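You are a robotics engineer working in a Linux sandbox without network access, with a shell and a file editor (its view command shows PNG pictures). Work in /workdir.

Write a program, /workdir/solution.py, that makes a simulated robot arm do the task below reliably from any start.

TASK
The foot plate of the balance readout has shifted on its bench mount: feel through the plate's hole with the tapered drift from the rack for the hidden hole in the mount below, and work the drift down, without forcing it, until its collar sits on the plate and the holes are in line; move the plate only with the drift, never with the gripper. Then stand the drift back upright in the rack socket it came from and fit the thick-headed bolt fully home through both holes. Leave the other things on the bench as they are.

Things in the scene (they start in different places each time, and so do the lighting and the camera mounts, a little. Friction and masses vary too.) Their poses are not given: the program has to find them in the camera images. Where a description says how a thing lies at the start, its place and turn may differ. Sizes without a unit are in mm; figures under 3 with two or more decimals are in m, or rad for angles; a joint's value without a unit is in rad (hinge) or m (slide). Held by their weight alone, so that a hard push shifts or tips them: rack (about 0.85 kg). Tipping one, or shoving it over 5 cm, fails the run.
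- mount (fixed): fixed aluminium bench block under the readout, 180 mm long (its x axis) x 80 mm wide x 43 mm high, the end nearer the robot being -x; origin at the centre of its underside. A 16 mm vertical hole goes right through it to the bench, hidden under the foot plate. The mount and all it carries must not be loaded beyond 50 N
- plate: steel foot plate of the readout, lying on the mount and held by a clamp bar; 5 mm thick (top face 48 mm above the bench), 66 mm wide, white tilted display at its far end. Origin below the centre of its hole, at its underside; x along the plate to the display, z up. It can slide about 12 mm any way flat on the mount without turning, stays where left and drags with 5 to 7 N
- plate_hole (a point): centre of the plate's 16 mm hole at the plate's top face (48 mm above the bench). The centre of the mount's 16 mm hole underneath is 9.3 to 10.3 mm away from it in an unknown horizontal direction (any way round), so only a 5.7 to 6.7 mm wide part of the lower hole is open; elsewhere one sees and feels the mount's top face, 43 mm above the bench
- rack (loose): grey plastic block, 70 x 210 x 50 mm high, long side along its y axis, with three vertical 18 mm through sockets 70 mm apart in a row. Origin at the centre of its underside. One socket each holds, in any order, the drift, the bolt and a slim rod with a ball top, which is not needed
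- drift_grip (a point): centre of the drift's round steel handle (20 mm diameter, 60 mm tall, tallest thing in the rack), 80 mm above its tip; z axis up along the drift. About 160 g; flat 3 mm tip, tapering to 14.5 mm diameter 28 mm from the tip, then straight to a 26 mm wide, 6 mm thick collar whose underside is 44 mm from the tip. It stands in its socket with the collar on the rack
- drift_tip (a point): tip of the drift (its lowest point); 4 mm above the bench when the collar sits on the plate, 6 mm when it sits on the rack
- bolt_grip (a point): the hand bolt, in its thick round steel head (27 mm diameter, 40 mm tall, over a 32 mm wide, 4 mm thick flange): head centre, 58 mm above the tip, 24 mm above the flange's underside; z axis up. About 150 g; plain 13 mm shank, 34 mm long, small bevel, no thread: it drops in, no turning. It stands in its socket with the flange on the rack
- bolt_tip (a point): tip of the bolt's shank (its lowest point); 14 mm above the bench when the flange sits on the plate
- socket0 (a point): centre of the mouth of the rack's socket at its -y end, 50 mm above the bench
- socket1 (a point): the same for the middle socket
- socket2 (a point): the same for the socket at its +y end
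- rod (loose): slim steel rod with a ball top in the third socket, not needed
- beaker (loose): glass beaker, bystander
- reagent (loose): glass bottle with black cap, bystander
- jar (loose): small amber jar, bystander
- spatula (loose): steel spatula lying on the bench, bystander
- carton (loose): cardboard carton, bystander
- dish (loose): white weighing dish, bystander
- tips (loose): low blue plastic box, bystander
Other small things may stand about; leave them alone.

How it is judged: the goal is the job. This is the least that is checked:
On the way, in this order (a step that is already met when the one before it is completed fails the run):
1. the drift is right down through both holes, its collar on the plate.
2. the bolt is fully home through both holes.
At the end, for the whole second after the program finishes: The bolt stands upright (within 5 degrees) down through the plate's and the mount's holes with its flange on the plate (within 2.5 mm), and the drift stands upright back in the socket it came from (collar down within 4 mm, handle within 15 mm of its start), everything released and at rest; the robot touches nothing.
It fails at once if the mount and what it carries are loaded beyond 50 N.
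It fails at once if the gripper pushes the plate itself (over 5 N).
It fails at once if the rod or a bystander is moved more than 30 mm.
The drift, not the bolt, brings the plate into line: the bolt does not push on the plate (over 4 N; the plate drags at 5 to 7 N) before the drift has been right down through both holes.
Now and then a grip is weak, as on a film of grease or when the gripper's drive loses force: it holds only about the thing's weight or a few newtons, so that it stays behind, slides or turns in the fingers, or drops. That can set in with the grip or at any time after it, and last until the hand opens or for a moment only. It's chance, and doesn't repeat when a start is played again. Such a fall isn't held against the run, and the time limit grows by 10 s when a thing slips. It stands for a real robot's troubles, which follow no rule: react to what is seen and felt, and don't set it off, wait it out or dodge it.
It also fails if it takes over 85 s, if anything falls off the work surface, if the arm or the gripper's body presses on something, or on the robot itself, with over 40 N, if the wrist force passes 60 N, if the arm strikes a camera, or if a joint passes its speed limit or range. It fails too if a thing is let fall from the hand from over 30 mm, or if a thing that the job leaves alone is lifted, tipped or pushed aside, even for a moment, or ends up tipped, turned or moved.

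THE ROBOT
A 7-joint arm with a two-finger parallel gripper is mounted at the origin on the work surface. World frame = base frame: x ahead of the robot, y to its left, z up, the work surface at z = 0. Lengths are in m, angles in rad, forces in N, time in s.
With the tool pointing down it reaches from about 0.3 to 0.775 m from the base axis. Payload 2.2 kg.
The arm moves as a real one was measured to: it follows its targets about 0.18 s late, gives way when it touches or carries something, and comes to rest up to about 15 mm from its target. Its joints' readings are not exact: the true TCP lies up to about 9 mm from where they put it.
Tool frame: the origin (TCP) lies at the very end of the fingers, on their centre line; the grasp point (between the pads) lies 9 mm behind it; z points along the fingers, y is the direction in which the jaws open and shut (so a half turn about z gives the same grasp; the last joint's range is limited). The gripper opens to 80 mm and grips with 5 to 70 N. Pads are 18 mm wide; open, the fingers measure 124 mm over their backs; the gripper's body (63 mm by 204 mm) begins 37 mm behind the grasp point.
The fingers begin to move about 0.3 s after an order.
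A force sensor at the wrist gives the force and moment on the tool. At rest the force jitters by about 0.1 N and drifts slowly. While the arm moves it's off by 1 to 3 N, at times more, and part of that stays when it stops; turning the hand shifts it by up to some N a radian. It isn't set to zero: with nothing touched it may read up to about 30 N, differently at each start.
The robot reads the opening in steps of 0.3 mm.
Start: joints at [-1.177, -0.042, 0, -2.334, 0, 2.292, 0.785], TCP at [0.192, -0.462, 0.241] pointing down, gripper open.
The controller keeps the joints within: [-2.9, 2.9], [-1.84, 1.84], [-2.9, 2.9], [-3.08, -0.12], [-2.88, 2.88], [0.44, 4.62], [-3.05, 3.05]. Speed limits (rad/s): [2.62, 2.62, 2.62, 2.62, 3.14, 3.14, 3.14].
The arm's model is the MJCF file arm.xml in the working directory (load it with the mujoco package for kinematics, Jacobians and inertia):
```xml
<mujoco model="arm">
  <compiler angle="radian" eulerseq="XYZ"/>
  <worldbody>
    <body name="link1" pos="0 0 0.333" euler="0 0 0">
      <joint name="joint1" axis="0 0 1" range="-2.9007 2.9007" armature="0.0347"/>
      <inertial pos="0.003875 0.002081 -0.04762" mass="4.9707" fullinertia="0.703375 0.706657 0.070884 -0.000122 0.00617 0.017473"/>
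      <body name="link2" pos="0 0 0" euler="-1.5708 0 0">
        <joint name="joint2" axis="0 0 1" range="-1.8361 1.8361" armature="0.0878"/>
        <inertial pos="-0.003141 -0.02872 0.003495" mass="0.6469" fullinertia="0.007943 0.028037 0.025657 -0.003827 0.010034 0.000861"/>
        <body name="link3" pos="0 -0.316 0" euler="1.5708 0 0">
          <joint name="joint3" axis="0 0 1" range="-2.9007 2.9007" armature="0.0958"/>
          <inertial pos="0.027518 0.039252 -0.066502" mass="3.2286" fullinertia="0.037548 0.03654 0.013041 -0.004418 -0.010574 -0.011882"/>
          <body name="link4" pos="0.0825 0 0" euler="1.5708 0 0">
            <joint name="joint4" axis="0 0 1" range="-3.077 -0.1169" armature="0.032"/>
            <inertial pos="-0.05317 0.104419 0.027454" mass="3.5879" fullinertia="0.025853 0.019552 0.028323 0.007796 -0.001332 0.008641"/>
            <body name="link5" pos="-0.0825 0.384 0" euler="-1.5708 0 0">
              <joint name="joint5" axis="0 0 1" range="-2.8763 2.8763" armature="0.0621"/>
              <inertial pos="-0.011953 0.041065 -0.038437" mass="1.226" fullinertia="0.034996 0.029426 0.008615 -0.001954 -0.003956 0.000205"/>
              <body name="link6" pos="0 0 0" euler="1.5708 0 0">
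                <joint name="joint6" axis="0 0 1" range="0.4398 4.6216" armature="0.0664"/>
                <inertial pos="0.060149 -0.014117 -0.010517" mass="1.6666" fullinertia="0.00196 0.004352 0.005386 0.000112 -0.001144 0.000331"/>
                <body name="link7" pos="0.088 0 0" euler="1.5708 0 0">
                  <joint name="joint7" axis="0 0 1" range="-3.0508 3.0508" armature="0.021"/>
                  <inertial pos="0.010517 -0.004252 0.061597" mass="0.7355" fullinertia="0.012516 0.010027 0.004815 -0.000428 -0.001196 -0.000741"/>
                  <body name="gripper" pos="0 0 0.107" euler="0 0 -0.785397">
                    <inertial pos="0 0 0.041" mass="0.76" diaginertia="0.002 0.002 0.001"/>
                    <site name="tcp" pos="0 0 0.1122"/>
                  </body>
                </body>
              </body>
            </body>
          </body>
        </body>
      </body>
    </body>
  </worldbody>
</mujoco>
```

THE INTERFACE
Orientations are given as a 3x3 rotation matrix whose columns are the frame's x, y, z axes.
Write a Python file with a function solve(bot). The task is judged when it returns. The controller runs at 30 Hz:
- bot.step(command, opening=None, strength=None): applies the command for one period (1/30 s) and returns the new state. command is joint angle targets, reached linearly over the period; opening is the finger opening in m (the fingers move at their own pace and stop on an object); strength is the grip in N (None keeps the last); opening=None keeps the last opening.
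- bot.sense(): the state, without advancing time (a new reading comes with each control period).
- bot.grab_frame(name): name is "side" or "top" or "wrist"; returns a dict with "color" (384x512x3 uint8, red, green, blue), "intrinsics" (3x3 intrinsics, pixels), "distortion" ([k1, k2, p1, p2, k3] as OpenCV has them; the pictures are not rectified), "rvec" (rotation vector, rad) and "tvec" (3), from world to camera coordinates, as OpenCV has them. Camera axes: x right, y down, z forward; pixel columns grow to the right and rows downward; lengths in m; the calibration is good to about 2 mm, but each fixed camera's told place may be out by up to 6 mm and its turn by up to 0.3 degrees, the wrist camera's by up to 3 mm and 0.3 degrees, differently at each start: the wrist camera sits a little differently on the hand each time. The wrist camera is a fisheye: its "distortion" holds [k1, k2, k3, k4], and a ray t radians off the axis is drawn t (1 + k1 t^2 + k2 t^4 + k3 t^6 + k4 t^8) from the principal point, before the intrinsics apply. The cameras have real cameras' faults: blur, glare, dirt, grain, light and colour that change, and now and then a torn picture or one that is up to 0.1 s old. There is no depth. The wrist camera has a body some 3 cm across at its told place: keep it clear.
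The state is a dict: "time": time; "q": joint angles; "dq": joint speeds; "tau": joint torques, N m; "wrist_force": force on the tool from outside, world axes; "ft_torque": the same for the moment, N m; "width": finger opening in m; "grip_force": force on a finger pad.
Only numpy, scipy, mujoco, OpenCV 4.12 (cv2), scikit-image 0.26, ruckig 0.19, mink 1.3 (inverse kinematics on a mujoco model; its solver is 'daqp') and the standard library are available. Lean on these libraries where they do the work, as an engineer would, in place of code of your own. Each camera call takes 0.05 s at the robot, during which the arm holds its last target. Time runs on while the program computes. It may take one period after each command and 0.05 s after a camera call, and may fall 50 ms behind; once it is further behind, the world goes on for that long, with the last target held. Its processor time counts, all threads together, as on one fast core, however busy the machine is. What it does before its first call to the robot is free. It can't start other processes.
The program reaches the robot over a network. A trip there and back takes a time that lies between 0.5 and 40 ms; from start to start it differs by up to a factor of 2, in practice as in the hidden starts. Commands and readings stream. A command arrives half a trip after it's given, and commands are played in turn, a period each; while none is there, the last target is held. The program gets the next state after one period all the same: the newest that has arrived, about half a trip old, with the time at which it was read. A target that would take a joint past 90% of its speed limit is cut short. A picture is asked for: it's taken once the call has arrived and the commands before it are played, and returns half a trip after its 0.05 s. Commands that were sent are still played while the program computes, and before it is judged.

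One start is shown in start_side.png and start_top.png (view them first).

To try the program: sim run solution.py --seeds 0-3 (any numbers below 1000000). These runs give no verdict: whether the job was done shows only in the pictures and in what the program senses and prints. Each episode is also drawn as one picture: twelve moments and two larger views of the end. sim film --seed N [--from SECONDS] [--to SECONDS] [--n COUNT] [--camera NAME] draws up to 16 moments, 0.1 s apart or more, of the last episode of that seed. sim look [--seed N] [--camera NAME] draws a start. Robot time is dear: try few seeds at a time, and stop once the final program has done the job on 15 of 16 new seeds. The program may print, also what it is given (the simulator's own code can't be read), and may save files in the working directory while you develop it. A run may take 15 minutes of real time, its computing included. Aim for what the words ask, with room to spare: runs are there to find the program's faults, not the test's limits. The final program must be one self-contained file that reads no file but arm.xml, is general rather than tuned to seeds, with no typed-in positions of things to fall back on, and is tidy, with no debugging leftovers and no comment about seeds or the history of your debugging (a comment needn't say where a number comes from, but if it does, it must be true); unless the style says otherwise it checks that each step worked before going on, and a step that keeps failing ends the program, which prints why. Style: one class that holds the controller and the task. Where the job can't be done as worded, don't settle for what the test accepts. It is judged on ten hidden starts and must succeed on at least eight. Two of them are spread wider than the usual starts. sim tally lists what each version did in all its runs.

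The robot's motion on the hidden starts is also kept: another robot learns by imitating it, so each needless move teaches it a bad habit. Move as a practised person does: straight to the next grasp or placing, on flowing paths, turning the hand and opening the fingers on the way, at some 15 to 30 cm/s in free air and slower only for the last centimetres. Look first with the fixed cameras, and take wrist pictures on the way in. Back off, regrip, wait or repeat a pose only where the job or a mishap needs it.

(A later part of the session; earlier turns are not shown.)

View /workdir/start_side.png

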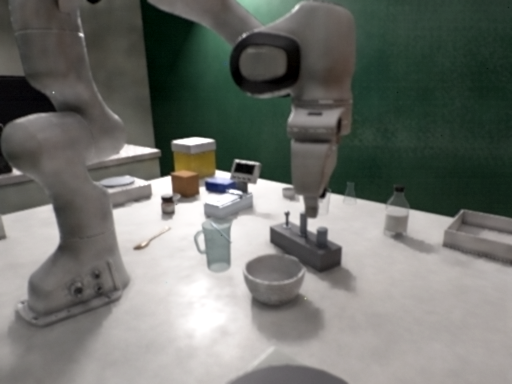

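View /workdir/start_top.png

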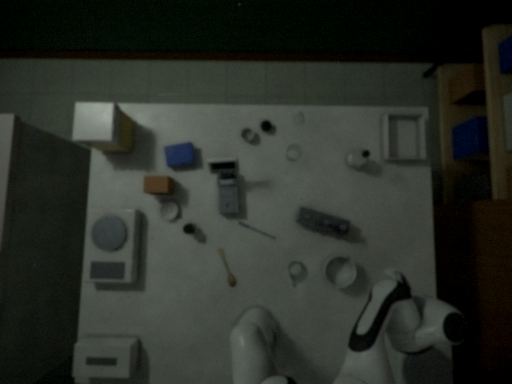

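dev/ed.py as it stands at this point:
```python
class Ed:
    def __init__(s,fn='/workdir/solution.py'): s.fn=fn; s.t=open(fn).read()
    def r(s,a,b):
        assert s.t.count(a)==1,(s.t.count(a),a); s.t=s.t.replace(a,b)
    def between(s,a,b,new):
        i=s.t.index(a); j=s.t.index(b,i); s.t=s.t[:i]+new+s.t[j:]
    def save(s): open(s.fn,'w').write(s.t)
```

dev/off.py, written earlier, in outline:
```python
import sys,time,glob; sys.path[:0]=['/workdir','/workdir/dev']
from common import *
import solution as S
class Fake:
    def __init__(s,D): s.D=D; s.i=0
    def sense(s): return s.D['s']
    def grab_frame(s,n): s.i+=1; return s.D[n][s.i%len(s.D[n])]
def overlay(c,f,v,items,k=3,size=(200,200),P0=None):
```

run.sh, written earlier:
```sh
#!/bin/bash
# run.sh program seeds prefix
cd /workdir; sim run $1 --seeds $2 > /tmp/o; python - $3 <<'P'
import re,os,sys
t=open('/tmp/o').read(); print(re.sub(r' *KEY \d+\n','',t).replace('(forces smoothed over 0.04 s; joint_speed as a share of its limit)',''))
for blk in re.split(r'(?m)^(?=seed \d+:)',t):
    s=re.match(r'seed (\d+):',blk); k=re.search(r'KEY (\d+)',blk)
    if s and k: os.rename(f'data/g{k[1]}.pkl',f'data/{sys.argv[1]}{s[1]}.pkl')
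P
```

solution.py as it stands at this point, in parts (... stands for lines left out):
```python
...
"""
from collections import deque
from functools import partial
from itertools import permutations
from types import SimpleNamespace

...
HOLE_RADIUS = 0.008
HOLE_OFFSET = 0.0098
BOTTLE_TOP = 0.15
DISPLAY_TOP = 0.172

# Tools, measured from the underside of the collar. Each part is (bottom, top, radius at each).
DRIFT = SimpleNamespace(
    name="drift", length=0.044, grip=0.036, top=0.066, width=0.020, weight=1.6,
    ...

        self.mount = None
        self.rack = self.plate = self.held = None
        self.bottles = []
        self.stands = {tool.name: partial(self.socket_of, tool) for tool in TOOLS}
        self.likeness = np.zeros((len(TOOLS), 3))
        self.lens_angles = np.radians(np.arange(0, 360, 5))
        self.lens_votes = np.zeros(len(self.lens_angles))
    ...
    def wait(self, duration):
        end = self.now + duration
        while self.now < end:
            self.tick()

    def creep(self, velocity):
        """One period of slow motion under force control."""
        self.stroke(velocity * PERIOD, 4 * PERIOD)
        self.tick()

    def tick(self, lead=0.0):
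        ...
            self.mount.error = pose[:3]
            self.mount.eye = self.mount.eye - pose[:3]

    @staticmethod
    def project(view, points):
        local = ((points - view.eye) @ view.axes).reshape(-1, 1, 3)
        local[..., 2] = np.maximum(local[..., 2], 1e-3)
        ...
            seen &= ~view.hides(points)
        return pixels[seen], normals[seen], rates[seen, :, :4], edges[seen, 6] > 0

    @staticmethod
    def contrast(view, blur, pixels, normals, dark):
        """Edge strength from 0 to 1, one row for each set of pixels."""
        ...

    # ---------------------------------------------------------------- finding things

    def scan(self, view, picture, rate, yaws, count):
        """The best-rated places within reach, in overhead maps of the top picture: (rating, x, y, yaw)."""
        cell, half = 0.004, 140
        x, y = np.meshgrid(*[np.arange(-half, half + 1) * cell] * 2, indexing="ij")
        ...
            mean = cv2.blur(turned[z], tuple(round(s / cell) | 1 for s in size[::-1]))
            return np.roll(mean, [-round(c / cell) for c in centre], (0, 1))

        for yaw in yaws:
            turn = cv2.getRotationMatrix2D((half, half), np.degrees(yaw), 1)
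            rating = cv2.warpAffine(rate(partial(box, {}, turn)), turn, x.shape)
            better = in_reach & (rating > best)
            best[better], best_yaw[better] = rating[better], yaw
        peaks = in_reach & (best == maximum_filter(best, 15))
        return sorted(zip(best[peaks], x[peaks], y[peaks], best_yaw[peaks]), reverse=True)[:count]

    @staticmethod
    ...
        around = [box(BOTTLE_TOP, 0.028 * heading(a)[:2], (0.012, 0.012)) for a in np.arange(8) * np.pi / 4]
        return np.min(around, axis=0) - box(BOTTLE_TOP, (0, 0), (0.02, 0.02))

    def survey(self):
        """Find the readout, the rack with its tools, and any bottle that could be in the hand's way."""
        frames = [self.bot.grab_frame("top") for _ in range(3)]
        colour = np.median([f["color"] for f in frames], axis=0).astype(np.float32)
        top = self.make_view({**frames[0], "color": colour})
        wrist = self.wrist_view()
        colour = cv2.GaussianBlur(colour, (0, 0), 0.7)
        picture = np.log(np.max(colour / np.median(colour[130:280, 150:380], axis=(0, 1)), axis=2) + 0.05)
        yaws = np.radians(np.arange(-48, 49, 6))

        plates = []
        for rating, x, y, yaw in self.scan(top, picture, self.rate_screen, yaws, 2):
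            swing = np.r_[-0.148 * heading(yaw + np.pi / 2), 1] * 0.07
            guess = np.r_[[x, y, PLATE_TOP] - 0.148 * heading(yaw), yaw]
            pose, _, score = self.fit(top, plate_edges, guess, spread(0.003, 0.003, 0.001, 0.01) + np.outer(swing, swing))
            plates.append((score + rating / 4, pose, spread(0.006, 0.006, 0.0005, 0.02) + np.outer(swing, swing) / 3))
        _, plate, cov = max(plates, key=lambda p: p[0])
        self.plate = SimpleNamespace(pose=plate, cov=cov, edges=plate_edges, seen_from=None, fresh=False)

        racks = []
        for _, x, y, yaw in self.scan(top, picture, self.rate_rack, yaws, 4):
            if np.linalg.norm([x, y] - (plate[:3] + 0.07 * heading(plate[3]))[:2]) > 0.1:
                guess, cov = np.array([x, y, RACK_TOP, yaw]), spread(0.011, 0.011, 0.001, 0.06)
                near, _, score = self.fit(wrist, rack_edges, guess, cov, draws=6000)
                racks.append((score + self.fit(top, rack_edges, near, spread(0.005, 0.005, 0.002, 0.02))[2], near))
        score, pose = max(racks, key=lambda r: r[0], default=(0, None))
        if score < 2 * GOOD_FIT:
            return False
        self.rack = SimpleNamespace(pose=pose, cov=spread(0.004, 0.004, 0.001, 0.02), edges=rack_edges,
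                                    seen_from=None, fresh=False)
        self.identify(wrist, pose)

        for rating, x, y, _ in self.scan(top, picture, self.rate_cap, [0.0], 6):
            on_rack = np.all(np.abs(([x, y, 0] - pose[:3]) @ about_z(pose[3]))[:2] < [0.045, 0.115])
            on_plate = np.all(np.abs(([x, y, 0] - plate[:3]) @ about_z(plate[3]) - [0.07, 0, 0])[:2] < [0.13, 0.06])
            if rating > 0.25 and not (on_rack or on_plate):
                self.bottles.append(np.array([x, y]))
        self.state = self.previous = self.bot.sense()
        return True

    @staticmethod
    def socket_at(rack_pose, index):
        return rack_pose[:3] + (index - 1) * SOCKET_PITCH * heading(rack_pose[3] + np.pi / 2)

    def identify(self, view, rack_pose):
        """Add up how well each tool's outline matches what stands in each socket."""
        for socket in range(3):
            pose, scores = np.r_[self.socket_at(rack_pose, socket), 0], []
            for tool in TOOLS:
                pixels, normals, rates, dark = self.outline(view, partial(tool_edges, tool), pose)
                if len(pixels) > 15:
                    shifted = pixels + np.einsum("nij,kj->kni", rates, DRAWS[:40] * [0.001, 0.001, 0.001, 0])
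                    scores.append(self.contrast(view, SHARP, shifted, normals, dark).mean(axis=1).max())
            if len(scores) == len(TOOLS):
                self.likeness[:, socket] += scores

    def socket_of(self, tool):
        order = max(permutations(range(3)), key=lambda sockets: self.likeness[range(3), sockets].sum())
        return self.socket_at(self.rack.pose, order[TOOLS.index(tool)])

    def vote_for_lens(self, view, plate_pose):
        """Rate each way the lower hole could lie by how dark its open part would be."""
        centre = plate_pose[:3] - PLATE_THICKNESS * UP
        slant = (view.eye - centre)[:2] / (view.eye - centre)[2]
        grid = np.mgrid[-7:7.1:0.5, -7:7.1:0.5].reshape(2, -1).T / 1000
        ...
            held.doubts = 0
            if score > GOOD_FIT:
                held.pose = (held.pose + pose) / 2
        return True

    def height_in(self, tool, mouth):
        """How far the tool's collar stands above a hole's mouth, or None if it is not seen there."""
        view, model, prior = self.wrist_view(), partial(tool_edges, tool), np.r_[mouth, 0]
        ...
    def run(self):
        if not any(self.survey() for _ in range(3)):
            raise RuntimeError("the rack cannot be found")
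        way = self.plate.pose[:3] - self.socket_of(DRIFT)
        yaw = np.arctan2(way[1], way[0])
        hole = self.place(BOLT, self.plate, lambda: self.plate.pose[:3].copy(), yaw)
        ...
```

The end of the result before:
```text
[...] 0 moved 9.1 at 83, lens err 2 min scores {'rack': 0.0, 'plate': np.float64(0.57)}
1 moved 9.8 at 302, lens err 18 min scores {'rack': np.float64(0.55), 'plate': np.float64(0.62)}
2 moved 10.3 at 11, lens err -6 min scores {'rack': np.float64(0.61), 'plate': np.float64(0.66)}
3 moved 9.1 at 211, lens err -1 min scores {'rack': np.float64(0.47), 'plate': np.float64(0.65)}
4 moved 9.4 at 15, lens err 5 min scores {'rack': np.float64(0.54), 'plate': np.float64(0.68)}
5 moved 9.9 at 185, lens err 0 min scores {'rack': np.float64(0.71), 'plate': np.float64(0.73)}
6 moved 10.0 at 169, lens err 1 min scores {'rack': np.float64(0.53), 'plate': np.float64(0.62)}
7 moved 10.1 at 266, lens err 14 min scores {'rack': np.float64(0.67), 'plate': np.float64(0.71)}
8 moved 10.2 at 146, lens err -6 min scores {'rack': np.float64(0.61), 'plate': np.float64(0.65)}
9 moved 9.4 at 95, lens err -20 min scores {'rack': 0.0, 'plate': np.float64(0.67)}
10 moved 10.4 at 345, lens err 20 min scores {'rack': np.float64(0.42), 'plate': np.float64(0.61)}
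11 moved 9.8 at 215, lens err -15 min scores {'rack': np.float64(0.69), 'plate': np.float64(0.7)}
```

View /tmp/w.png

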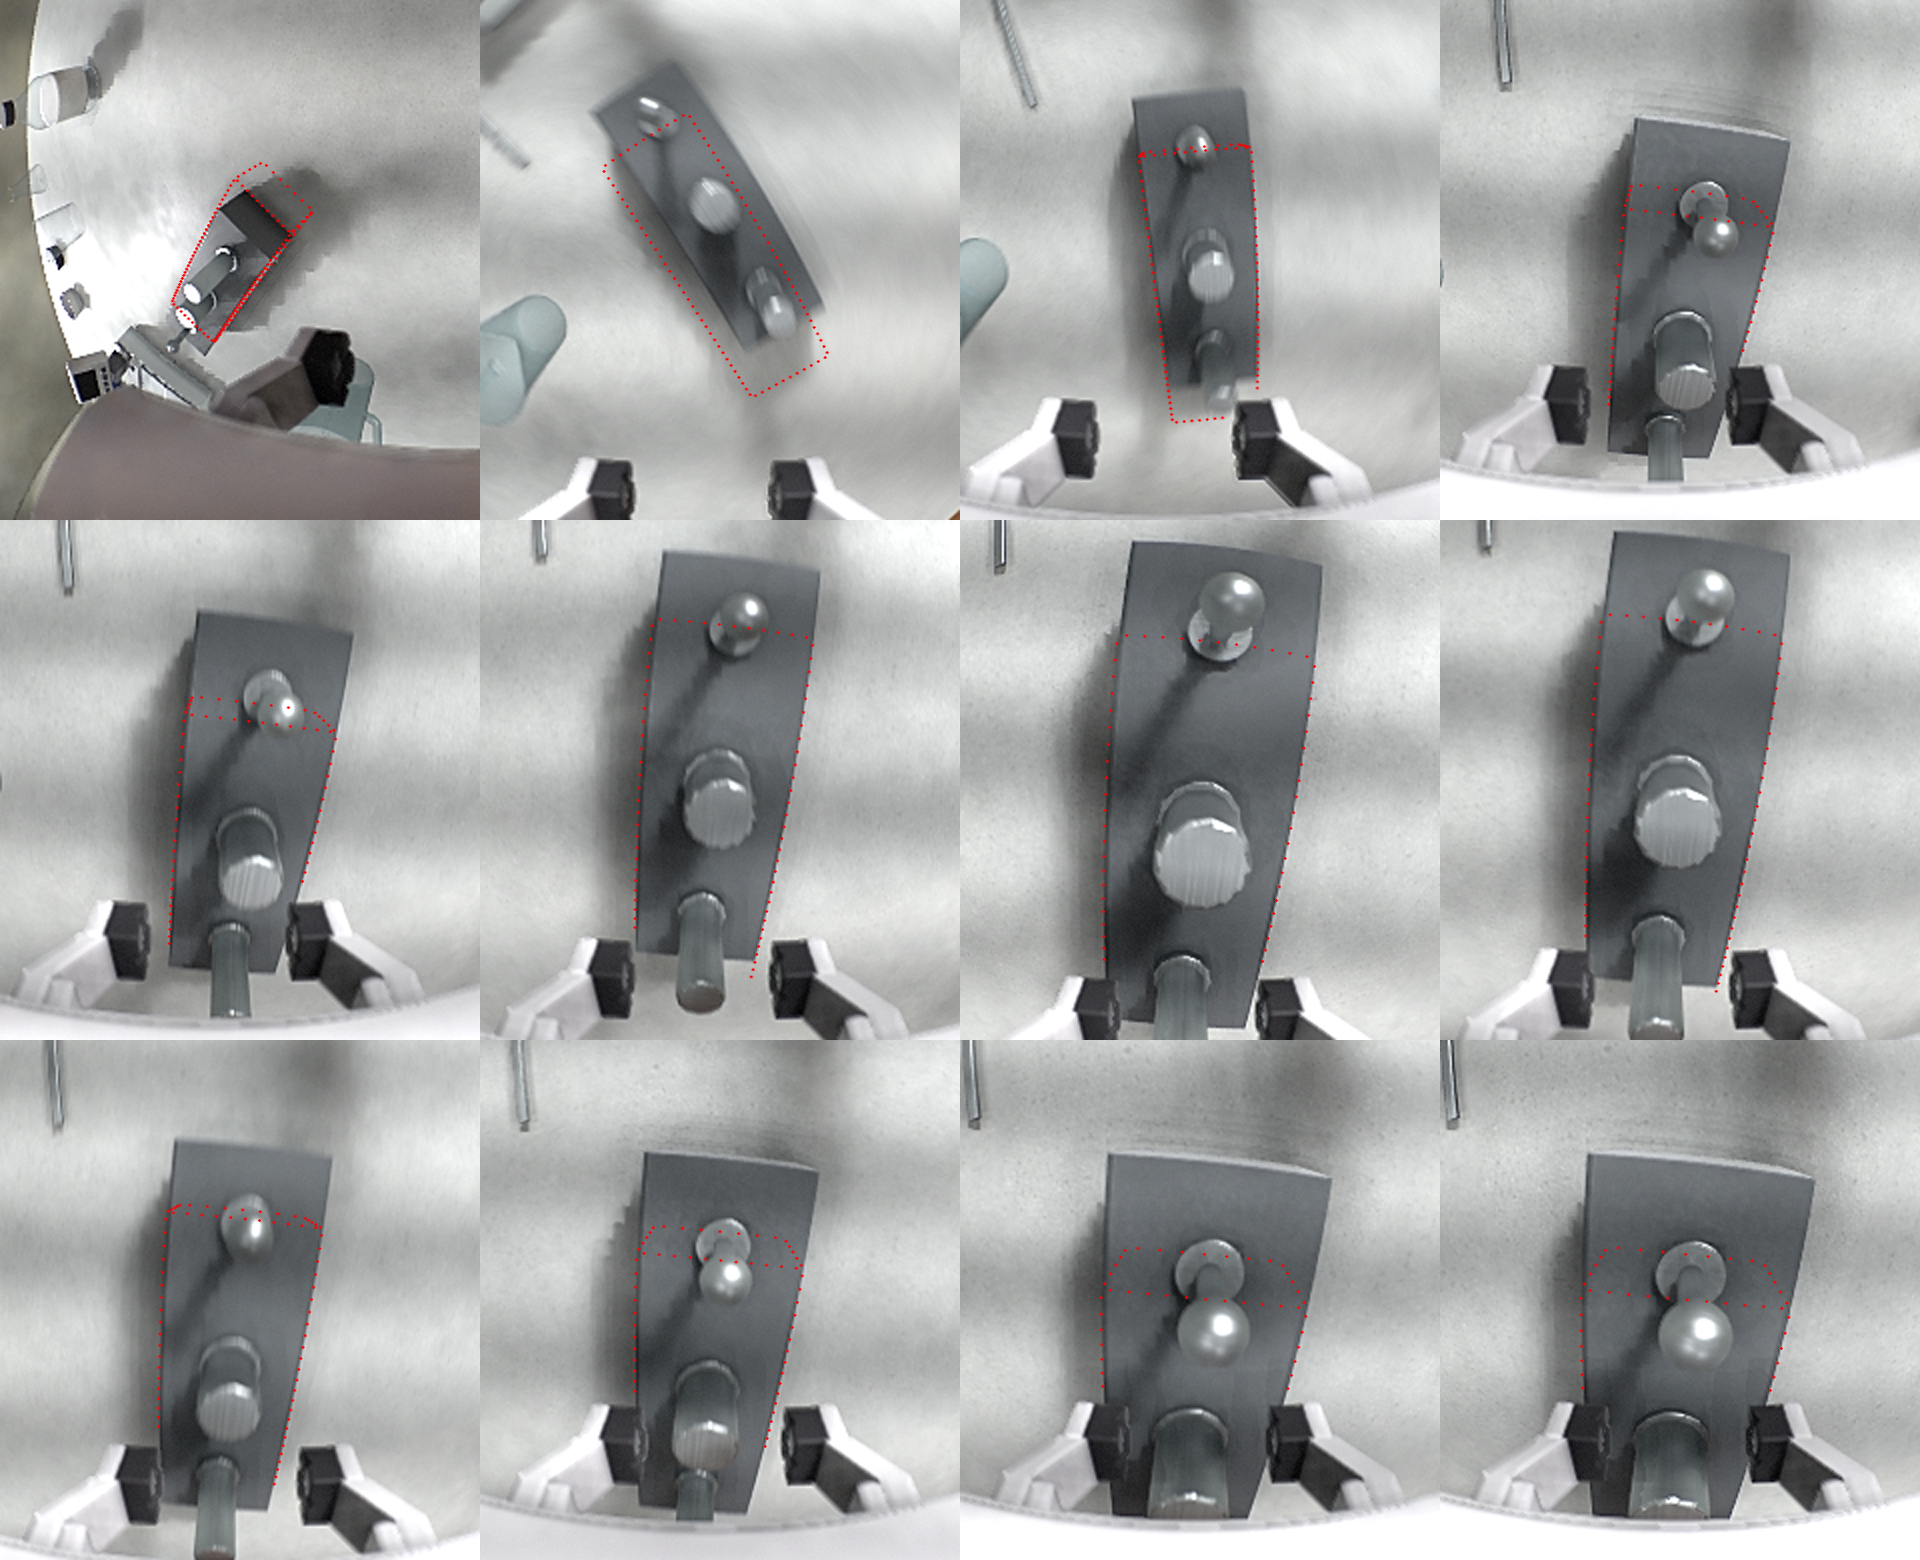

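```bash
cd /workdir; dev/run.sh dev/grab.py 12-59 s | tail -1
python - <<'E'
import sys; sys.path.insert(0,'dev')
from ed import Ed
e=Ed()
e.between("    def survey(","    @staticmethod\n    def socket_at",'''    def survey(self):
        """Find the readout, the rack with its tools, and any bottle that could be in the hand's way."""
        frames = [self.bot.grab_frame("top") for _ in range(3)]
        colour = np.median([f["color"] for f in frames], axis=0).astype(np.float32)
        top, wrist = self.make_view({**frames[0], "color": colour}), self.wrist_view()
        colour = cv2.GaussianBlur(colour, (0, 0), 0.7)
        lightness = np.log(np.max(colour / np.median(colour[130:280, 150:380], axis=(0, 1)), axis=2) + 0.05)
        scan = partial(self.scan, top, lightness)
        if not (self.find_plate(scan, top) and self.find_rack(scan, top, wrist)):
            return False
        self.identify(wrist, self.rack.pose)
        self.bottles = [place[:2] for rating, place in scan(self.rate_cap, [0], 6) if rating > 0.25
                        and not self.on_readout(place) and not self.within(place, self.rack.pose, 0, 0.045, 0.115)]
        self.tick()
        return True

    @staticmethod
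    def within(place, pose, middle, half_x, half_y):
        x, y = (place[:2] - pose[:2]) @ about_z(pose[3])[:2, :2]
        return abs(x - middle) < half_x and abs(y) < half_y

    def on_readout(self, place):
        return self.within(place, self.plate.pose, 0.07, 0.13, 0.06)

    def find_plate(self, scan, top):
        found = []
        for rating, (x, y, yaw) in scan(self.rate_screen, range(-60, 61, 8), 3):
            swing = 0.07 * np.r_[-SCREEN_REACH * heading(yaw + np.pi / 2), 1]
            swing = np.outer(swing, swing)
            guess = np.r_[[x, y, PLATE_TOP] - SCREEN_REACH * heading(yaw), yaw]
            pose, _, score = self.fit(top, plate_edges, guess, spread(0.003, 0.003, 0.0003, 0.01) + swing)
            found.append((score + min(rating, 0.5) / 2, pose, spread(0.006, 0.006, 0.0005, 0.02) + swing / 3))
        score, pose, cov = max(found, key=lambda f: f[0])
        self.plate = SimpleNamespace(pose=pose, cov=cov, edges=plate_edges, seen_from=None)
        return score > GOOD_FIT

    def find_rack(self, scan, top, wrist):
        """Shadows stretch the rack in the top picture, so several places round each match are tried."""
        places = [place for _, place in scan(self.rate_rack, range(-90, 90, 9), 4) if not self.on_readout(place)]
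        rough, found = [], []
        for (x, y, yaw), along, across in product(places[:3], (-0.03, 0, 0.03), (-0.01, 0.01)):
            guess = np.r_[[x, y, RACK_TOP] + about_z(yaw) @ [across, along, 0], yaw]
            pose, _, score = self.fit(top, rack_edges, guess, spread(0.008, 0.008, 0.0003, 0.07), draws=700)
            rough.append((score, pose))
        for score, pose in sorted(rough, key=lambda r: -r[0]):
            if len(found) < 4 and all(np.linalg.norm((pose - f[2]) * [1, 1, 1, 0.1]) > 0.008 for f in found):
                near, _, near_score = self.fit(wrist, rack_edges, pose, spread(0.007, 0.007, 0.001, 0.04), draws=4000)
                found.append((score + max(near_score, CHANCE_FIT), near if near_score > GOOD_FIT else pose, pose))
        score, pose, _ = max(found, key=lambda f: f[0], default=(0, None, None))
        self.rack = SimpleNamespace(pose=pose, cov=spread(0.004, 0.004, 0.001, 0.02), edges=self.loaded_rack_edges,
                                    seen_from=None)
        return score > GOOD_FIT + CHANCE_FIT

    def loaded_rack_edges(self, eye):
        """The rack with the drift and the bolt in it, or the mouth of the socket whose tool is out."""
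        edges = [rack_edges(eye)]
        for tool in (DRIFT, BOLT):
            offset = (self.socket_of(tool) - self.rack.pose[:3]) @ about_z(self.rack.pose[3])
            part = ring(0.0093, 0, 32, 1) if tool.name in self.taken else tool_edges(tool, eye - offset)[::2]
            edges.append(part + np.r_[offset, np.zeros(4)])
        return np.vstack(edges)

''')
e.r("from itertools import permutations","from itertools import permutations, product")
e.r("        for yaw in yaws:\n            turn = cv2.getRotationMatrix2D((half, half), np.degrees(yaw), 1)","        for yaw in degrees:\n            turn = cv2.getRotationMatrix2D((half, half), yaw, 1)")
e.r("rating[better], yaw","rating[better], np.radians(yaw)")
e.r("def scan(self, view, picture, rate, yaws, count)","def scan(self, view, picture, rate, degrees, count)")
e.r("(rating, x, y, yaw).","rating, (x, y, yaw).")
e.r("return sorted(zip(best[peaks], x[peaks], y[peaks], best_yaw[peaks]), reverse=True)[:count]","return sorted(zip(best[peaks], np.c_[x[peaks], y[peaks], best_yaw[peaks]]), key=lambda p: -p[0])[:count]")
e.r("DISPLAY_TOP = 0.172\n","DISPLAY_TOP = 0.172\nSCREEN_REACH = 0.148\n")
e.r("        self.bottles = []\n","        self.bottles = []\n        self.taken = set()\n")
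e.r("        self.tick()\n        return True\n\n    @staticmethod\n    def within","        return True\n\n    @staticmethod\n    def within")
e.r('''        way = self.plate.pose[:3] -''','''        self.tick()
        way = self.plate.pose[:3] -''')
e.save()
E
cat > dev/survtest.py <<'E'
from off import *
ims=[]
for s in range(int(sys.argv[1]),int(sys.argv[2])):
    D=load(s); c=S.PlateFitter(Fake(D)); t=time.process_time(); ok=c.survey(); t=time.process_time()-t
    sc=sorted([c.likeness[range(3),p].sum() for p in S.permutations(range(3))])
    v=c.wrist_view(); f=D['wrist'][0]; tv=c.make_view(D['top'][0]); sp=S.spread(.004,.004,.001,.01)
    print(s,ok,'%.2fs'%t,c.rack.pose[[0,1,3]].round(2),c.plate.pose[[0,1,3]].round(2),'id %.2f'%(sc[-1]-sc[-2]),'w %.2f t %.2f p %.2f'%(c.fit(v,S.rack_edges,c.rack.pose,sp)[2],c.fit(tv,S.rack_edges,c.rack.pose,sp)[2],c.fit(tv,S.plate_edges,c.plate.pose,sp)[2]),(c.mount.error*1e3).round(1),[b.round(2).tolist() for b in c.bottles if b[0]>.5 and b[1]<-.2])
    ims.append(np.hstack([overlay(c,D['top'][0],tv,[(S.plate_edges,c.plate.pose)],3,(44,80)),overlay(c,f,v,[(S.rack_edges,c.rack.pose)]+[(S.partial(lambda t,e:S.tool_edges(t,e)[::3],t),np.r_[c.socket_of(t),0]) for t in S.TOOLS[:2]],2,(94,120))]))
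sheet(ims,6,sys.argv[3])
E
export OMP_NUM_THREADS=1 OPENBLAS_NUM_THREADS=1; python dev/survtest.py 12 60 /tmp/w.png
```

View /tmp/w.png

```text

12 False 0.34s [ 0.56  0.46 -0.23] [ 0.49  0.08 -0.22] id 0.00 w 0.00 t 0.41 p 0.66 [1.3 0.2 1. ] []
13 True 0.45s [ 0.53 -0.26  0.07] [ 0.57  0.06 -0.19] id 0.29 w 0.70 t 0.60 p 0.60 [ 0.3 -1.2  0.4] [[0.69, -0.34]]
14 True 0.45s [ 0.61 -0.23  0.03] [ 0.49 -0.01  0.23] id 0.28 w 0.69 t 0.59 p 0.64 [-0.8 -0.7  0.2] [[0.66, -0.44]]
15 True 0.39s [ 0.48 -0.29  0.05] [ 0.66  0.05 -0.34] id 0.36 w 0.67 t 0.69 p 0.66 [0.9 2.7 1.3] [[0.69, -0.34]]
16 True 0.35s [ 0.64 -0.21  0.13] [ 0.58  0.12 -0.12] id 0.19 w 0.71 t 0.53 p 0.57 [-1.1  0.7  1.3] [[0.69, -0.38]]
17 True 0.34s [ 0.56 -0.27 -0.02] [ 0.57 -0.03 -0.1 ] id 0.24 w 0.66 t 0.73 p 0.56 [1.9 0.7 0.9] [[0.67, -0.38]]
18 True 0.36s [ 0.45 -0.23 -0.4 ] [ 0.43  0.06 -0.31] id 0.26 w 0.70 t 0.66 p 0.63 [-1.  -0.3  1.8] [[0.73, -0.37]]
19 True 0.35s [ 0.61 -0.31  0.  ] [ 0.63  0.16 -0.34] id 0.31 w 0.73 t 0.75 p 0.54 [-0.5  1.7 -0.4] [[0.75, -0.39]]
20 True 0.37s [ 0.48 -0.19 -0.16] [0.51 0.11 0.02] id 0.16 w 0.76 t 0.76 p 0.64 [ 0.6 -0.1  0.2] [[0.66, -0.36]]
21 True 0.34s [ 0.53 -0.3  -0.63] [ 0.5   0.23 -0.32] id 0.27 w 0.78 t 0.71 p 0.67 [ 1.3  0.1 -0.1] [[0.71, -0.43]]
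22 True 0.32s [ 0.59 -0.26  0.57] [0.56 0.05 0.07] id 0.31 w 0.81 t 0.77 p 0.67 [-0.8 -0.3 -0.9] [[0.7, -0.39]]
23 True 0.36s [ 0.49 -0.22 -0.29] [ 0.61  0.19 -0.3 ] id 0.25 w 0.70 t 0.59 p 0.59 [ 0.1 -0.2  2.1] [[0.72, -0.45]]
24 True 0.37s [ 0.41 -0.18 -0.06] [ 0.47  0.02 -0.02] id 0.11 w 0.73 t 0.72 p 0.68 [ 2.5  2.2 -1.7] [[0.69, -0.37]]
25 True 0.44s [ 0.43 -0.28  0.31] [ 0.54  0.01 -0.12] id 0.36 w 0.67 t 0.54 p 0.62 [-1.1  1.7 -0.1] [[0.7, -0.37]]
26 True 0.37s [ 0.53 -0.28 -0.16] [ 0.44 -0.05  0.11] id 0.23 w 0.67 t 0.72 p 0.61 [-1.5  0.7  0.7] [[0.65, -0.4]]
27 True 0.38s [ 0.49 -0.35 -0.08] [ 0.44  0.19 -0.13] id 0.26 w 0.67 t 0.63 p 0.66 [ 0.3 -1.7 -1.6] [[0.7, -0.41]]
28 True 0.38s [ 0.46 -0.17  0.14] [ 0.58  0.09 -0.34] id 0.10 w 0.65 t 0.75 p 0.59 [ 1.3  1.2 -1.6] [[0.67, -0.34]]
29 True 0.37s [ 0.4  -0.25 -0.09] [ 0.55  0.04 -0.18] id 0.18 w 0.71 t 0.73 p 0.56 [-1.1 -0.2  0.6] [[0.72, -0.4]]
30 True 0.36s [ 0.42 -0.21  0.24] [0.56 0.12 0.05] id 0.16 w 0.67 t 0.66 p 0.69 [-1.6 -0.1 -1.3] [[0.71, -0.38]]
31 True 0.35s [ 0.52 -0.31 -0.11] [ 0.55 -0.06 -0.05] id 0.25 w 0.72 t 0.72 p 0.61 [ 1.9 -1.8 -0.7] [[0.7, -0.38]]
32 True 0.35s [ 0.48 -0.19  0.2 ] [ 0.58  0.21 -0.15] id 0.20 w 0.74 t 0.79 p 0.59 [0.8 0.4 0.9] [[0.72, -0.39]]
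33 True 0.35s [ 0.61 -0.24 -0.  ] [ 0.59  0.18 -0.21] id 0.27 w 0.73 t 0.71 p 0.63 [ 2.6 -0.  -1.1] [[0.68, -0.43]]
34 True 0.36s [ 0.54 -0.17  0.02] [0.54 0.23 0.09] id 0.14 w 0.72 t 0.70 p 0.62 [-1.3  1.4 -0.2] [[0.7, -0.42]]
35 True 0.35s [ 0.45 -0.36 -0.22] [0.62 0.   0.28] id 0.40 w 0.66 t 0.75 p 0.56 [-1.6 -0.6 -1.9] [[0.72, -0.41]]
36 True 0.34s [ 0.5  -0.32 -0.41] [ 0.44  0.02 -0.1 ] id 0.24 w 0.70 t 0.67 p 0.56 [ 0.4 -1.1 -1.9] [[0.68, -0.39]]
37 True 0.35s [ 0.56 -0.29 -0.11] [0.64 0.08 0.12] id 0.31 w 0.70 t 0.64 p 0.53 [-0.7  1.  -2.2] [[0.67, -0.41]]
38 True 0.37s [ 0.63 -0.28 -0.26] [0.55 0.16 0.07] id 0.26 w 0.70 t 0.65 p 0.70 [-0.9 -0.3  0.6] [[0.72, -0.35]]
39 True 0.35s [ 0.57 -0.31  0.43] [ 0.59  0.12 -0.14] id 0.41 w 0.70 t 0.64 p 0.48 [ 1.6 -1.3 -0.8] [[0.71, -0.38]]
40 True 0.35s [ 0.46 -0.22 -0.48] [ 0.58  0.13 -0.34] id 0.20 w 0.76 t 0.64 p 0.64 [-0.4  2.  -2.8] [[0.66, -0.42]]
41 True 0.34s [ 0.48 -0.33 -0.16] [0.58 0.21 0.2 ] id 0.34 w 0.72 t 0.69 p 0.52 [2.3 0.1 1.2] [[0.72, -0.44]]
42 True 0.34s [ 0.47 -0.27 -0.12] [0.64 0.13 0.09] id 0.36 w 0.60 t 0.62 p 0.50 [ 0.   1.3 -0.1] [[0.72, -0.39]]
43 True 0.32s [ 0.46 -0.31  0.13] [0.46 0.05 0.21] id 0.42 w 0.70 t 0.68 p 0.58 [ 2.4  0.2 -0.4] [[0.7, -0.45]]
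44 True 0.32s [ 0.52 -0.36  0.47] [0.49 0.11 0.32] id 0.37 w 0.69 t 0.62 p 0.64 [0.6 2.  1.2] [[0.67, -0.39]]
45 True 0.32s [ 0.43 -0.17  0.08] [0.6  0.01 0.18] id 0.00 w 0.71 t 0.58 p 0.58 [-1.2  0.3 -1.2] [[0.68, -0.39]]
46 True 0.34s [ 0.48 -0.36  0.1 ] [ 0.55 -0.04  0.05] id 0.36 w 0.70 t 0.71 p 0.68 [ 2.   0.1 -0.6] [[0.7, -0.39]]
47 True 0.32s [ 0.38  0.49 -1.57] [ 0.45  0.18 -0.32] id 0.00 w 0.00 t 0.53 p 0.64 [ 1.3  0.6 -2.3] [[0.69, -0.34]]
48 True 0.32s [ 0.54 -0.23 -0.36] [0.45 0.06 0.1 ] id 0.24 w 0.68 t 0.63 p 0.65 [ 2.6  1.9 -1.9] [[0.66, -0.38]]
49 True 0.31s [ 0.58 -0.3   0.38] [0.48 0.07 0.03] id 0.43 w 0.73 t 0.65 p 0.56 [ 1.7 -1.  -0.3] [[0.72, -0.4]]
50 True 0.31s [ 0.47 -0.3   0.53] [ 0.65 -0.01  0.35] id 0.39 w 0.75 t 0.81 p 0.75 [ 0.4 -1.3 -0.1] [[0.71, -0.41]]
51 True 0.33s [ 0.48 -0.38  0.1 ] [ 0.62  0.21 -0.24] id 0.25 w 0.67 t 0.69 p 0.60 [ 0.8  0.9 -2.9] [[0.63, -0.42]]
52 True 0.32s [ 0.41 -0.36  0.43] [ 0.55  0.11 -0.37] id 0.33 w 0.71 t 0.69 p 0.71 [-1.9  0.3 -2.5] [[0.71, -0.38]]
53 True 0.33s [ 0.53 -0.2   0.02] [0.52 0.09 0.29] id 0.17 w 0.72 t 0.68 p 0.50 [ 0.6  0.4 -1.7] [[0.73, -0.41]]
54 True 0.33s [ 0.43 -0.29  0.12] [0.57 0.05 0.05] id 0.32 w 0.75 t 0.69 p 0.63 [ 0.1  1.5 -2.4] [[0.7, -0.42]]
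55 True 0.33s [ 0.61 -0.29 -0.37] [ 0.62  0.24 -0.22] id 0.40 w 0.73 t 0.62 p 0.64 [1.9 0.9 1. ] [[0.71, -0.39]]
56 True 0.31s [ 0.54 -0.26 -0.34] [0.49 0.1  0.13] id 0.27 w 0.70 t 0.69 p 0.63 [ 2.  -0.6 -1.6] [[0.7, -0.4]]
57 True 0.32s [ 0.47 -0.19 -0.01] [ 0.52  0.01 -0.13] id 0.23 w 0.68 t 0.68 p 0.68 [2.2 0.2 1. ] [[0.65, -0.38]]
58 True 0.34s [ 0.53 -0.35 -0.03] [ 0.53  0.24 -0.24] id 0.30 w 0.54 t 0.63 p 0.60 [ 1.5  1.  -0.7] [[0.67, -0.37]]
59 True 0.32s [ 0.47 -0.36 -0.39] [ 0.43  0.07 -0.09] id 0.30 w 0.66 t 0.62 p 0.62 [ 1.4  0.7 -1.2] [[0.71, -0.4]]
```

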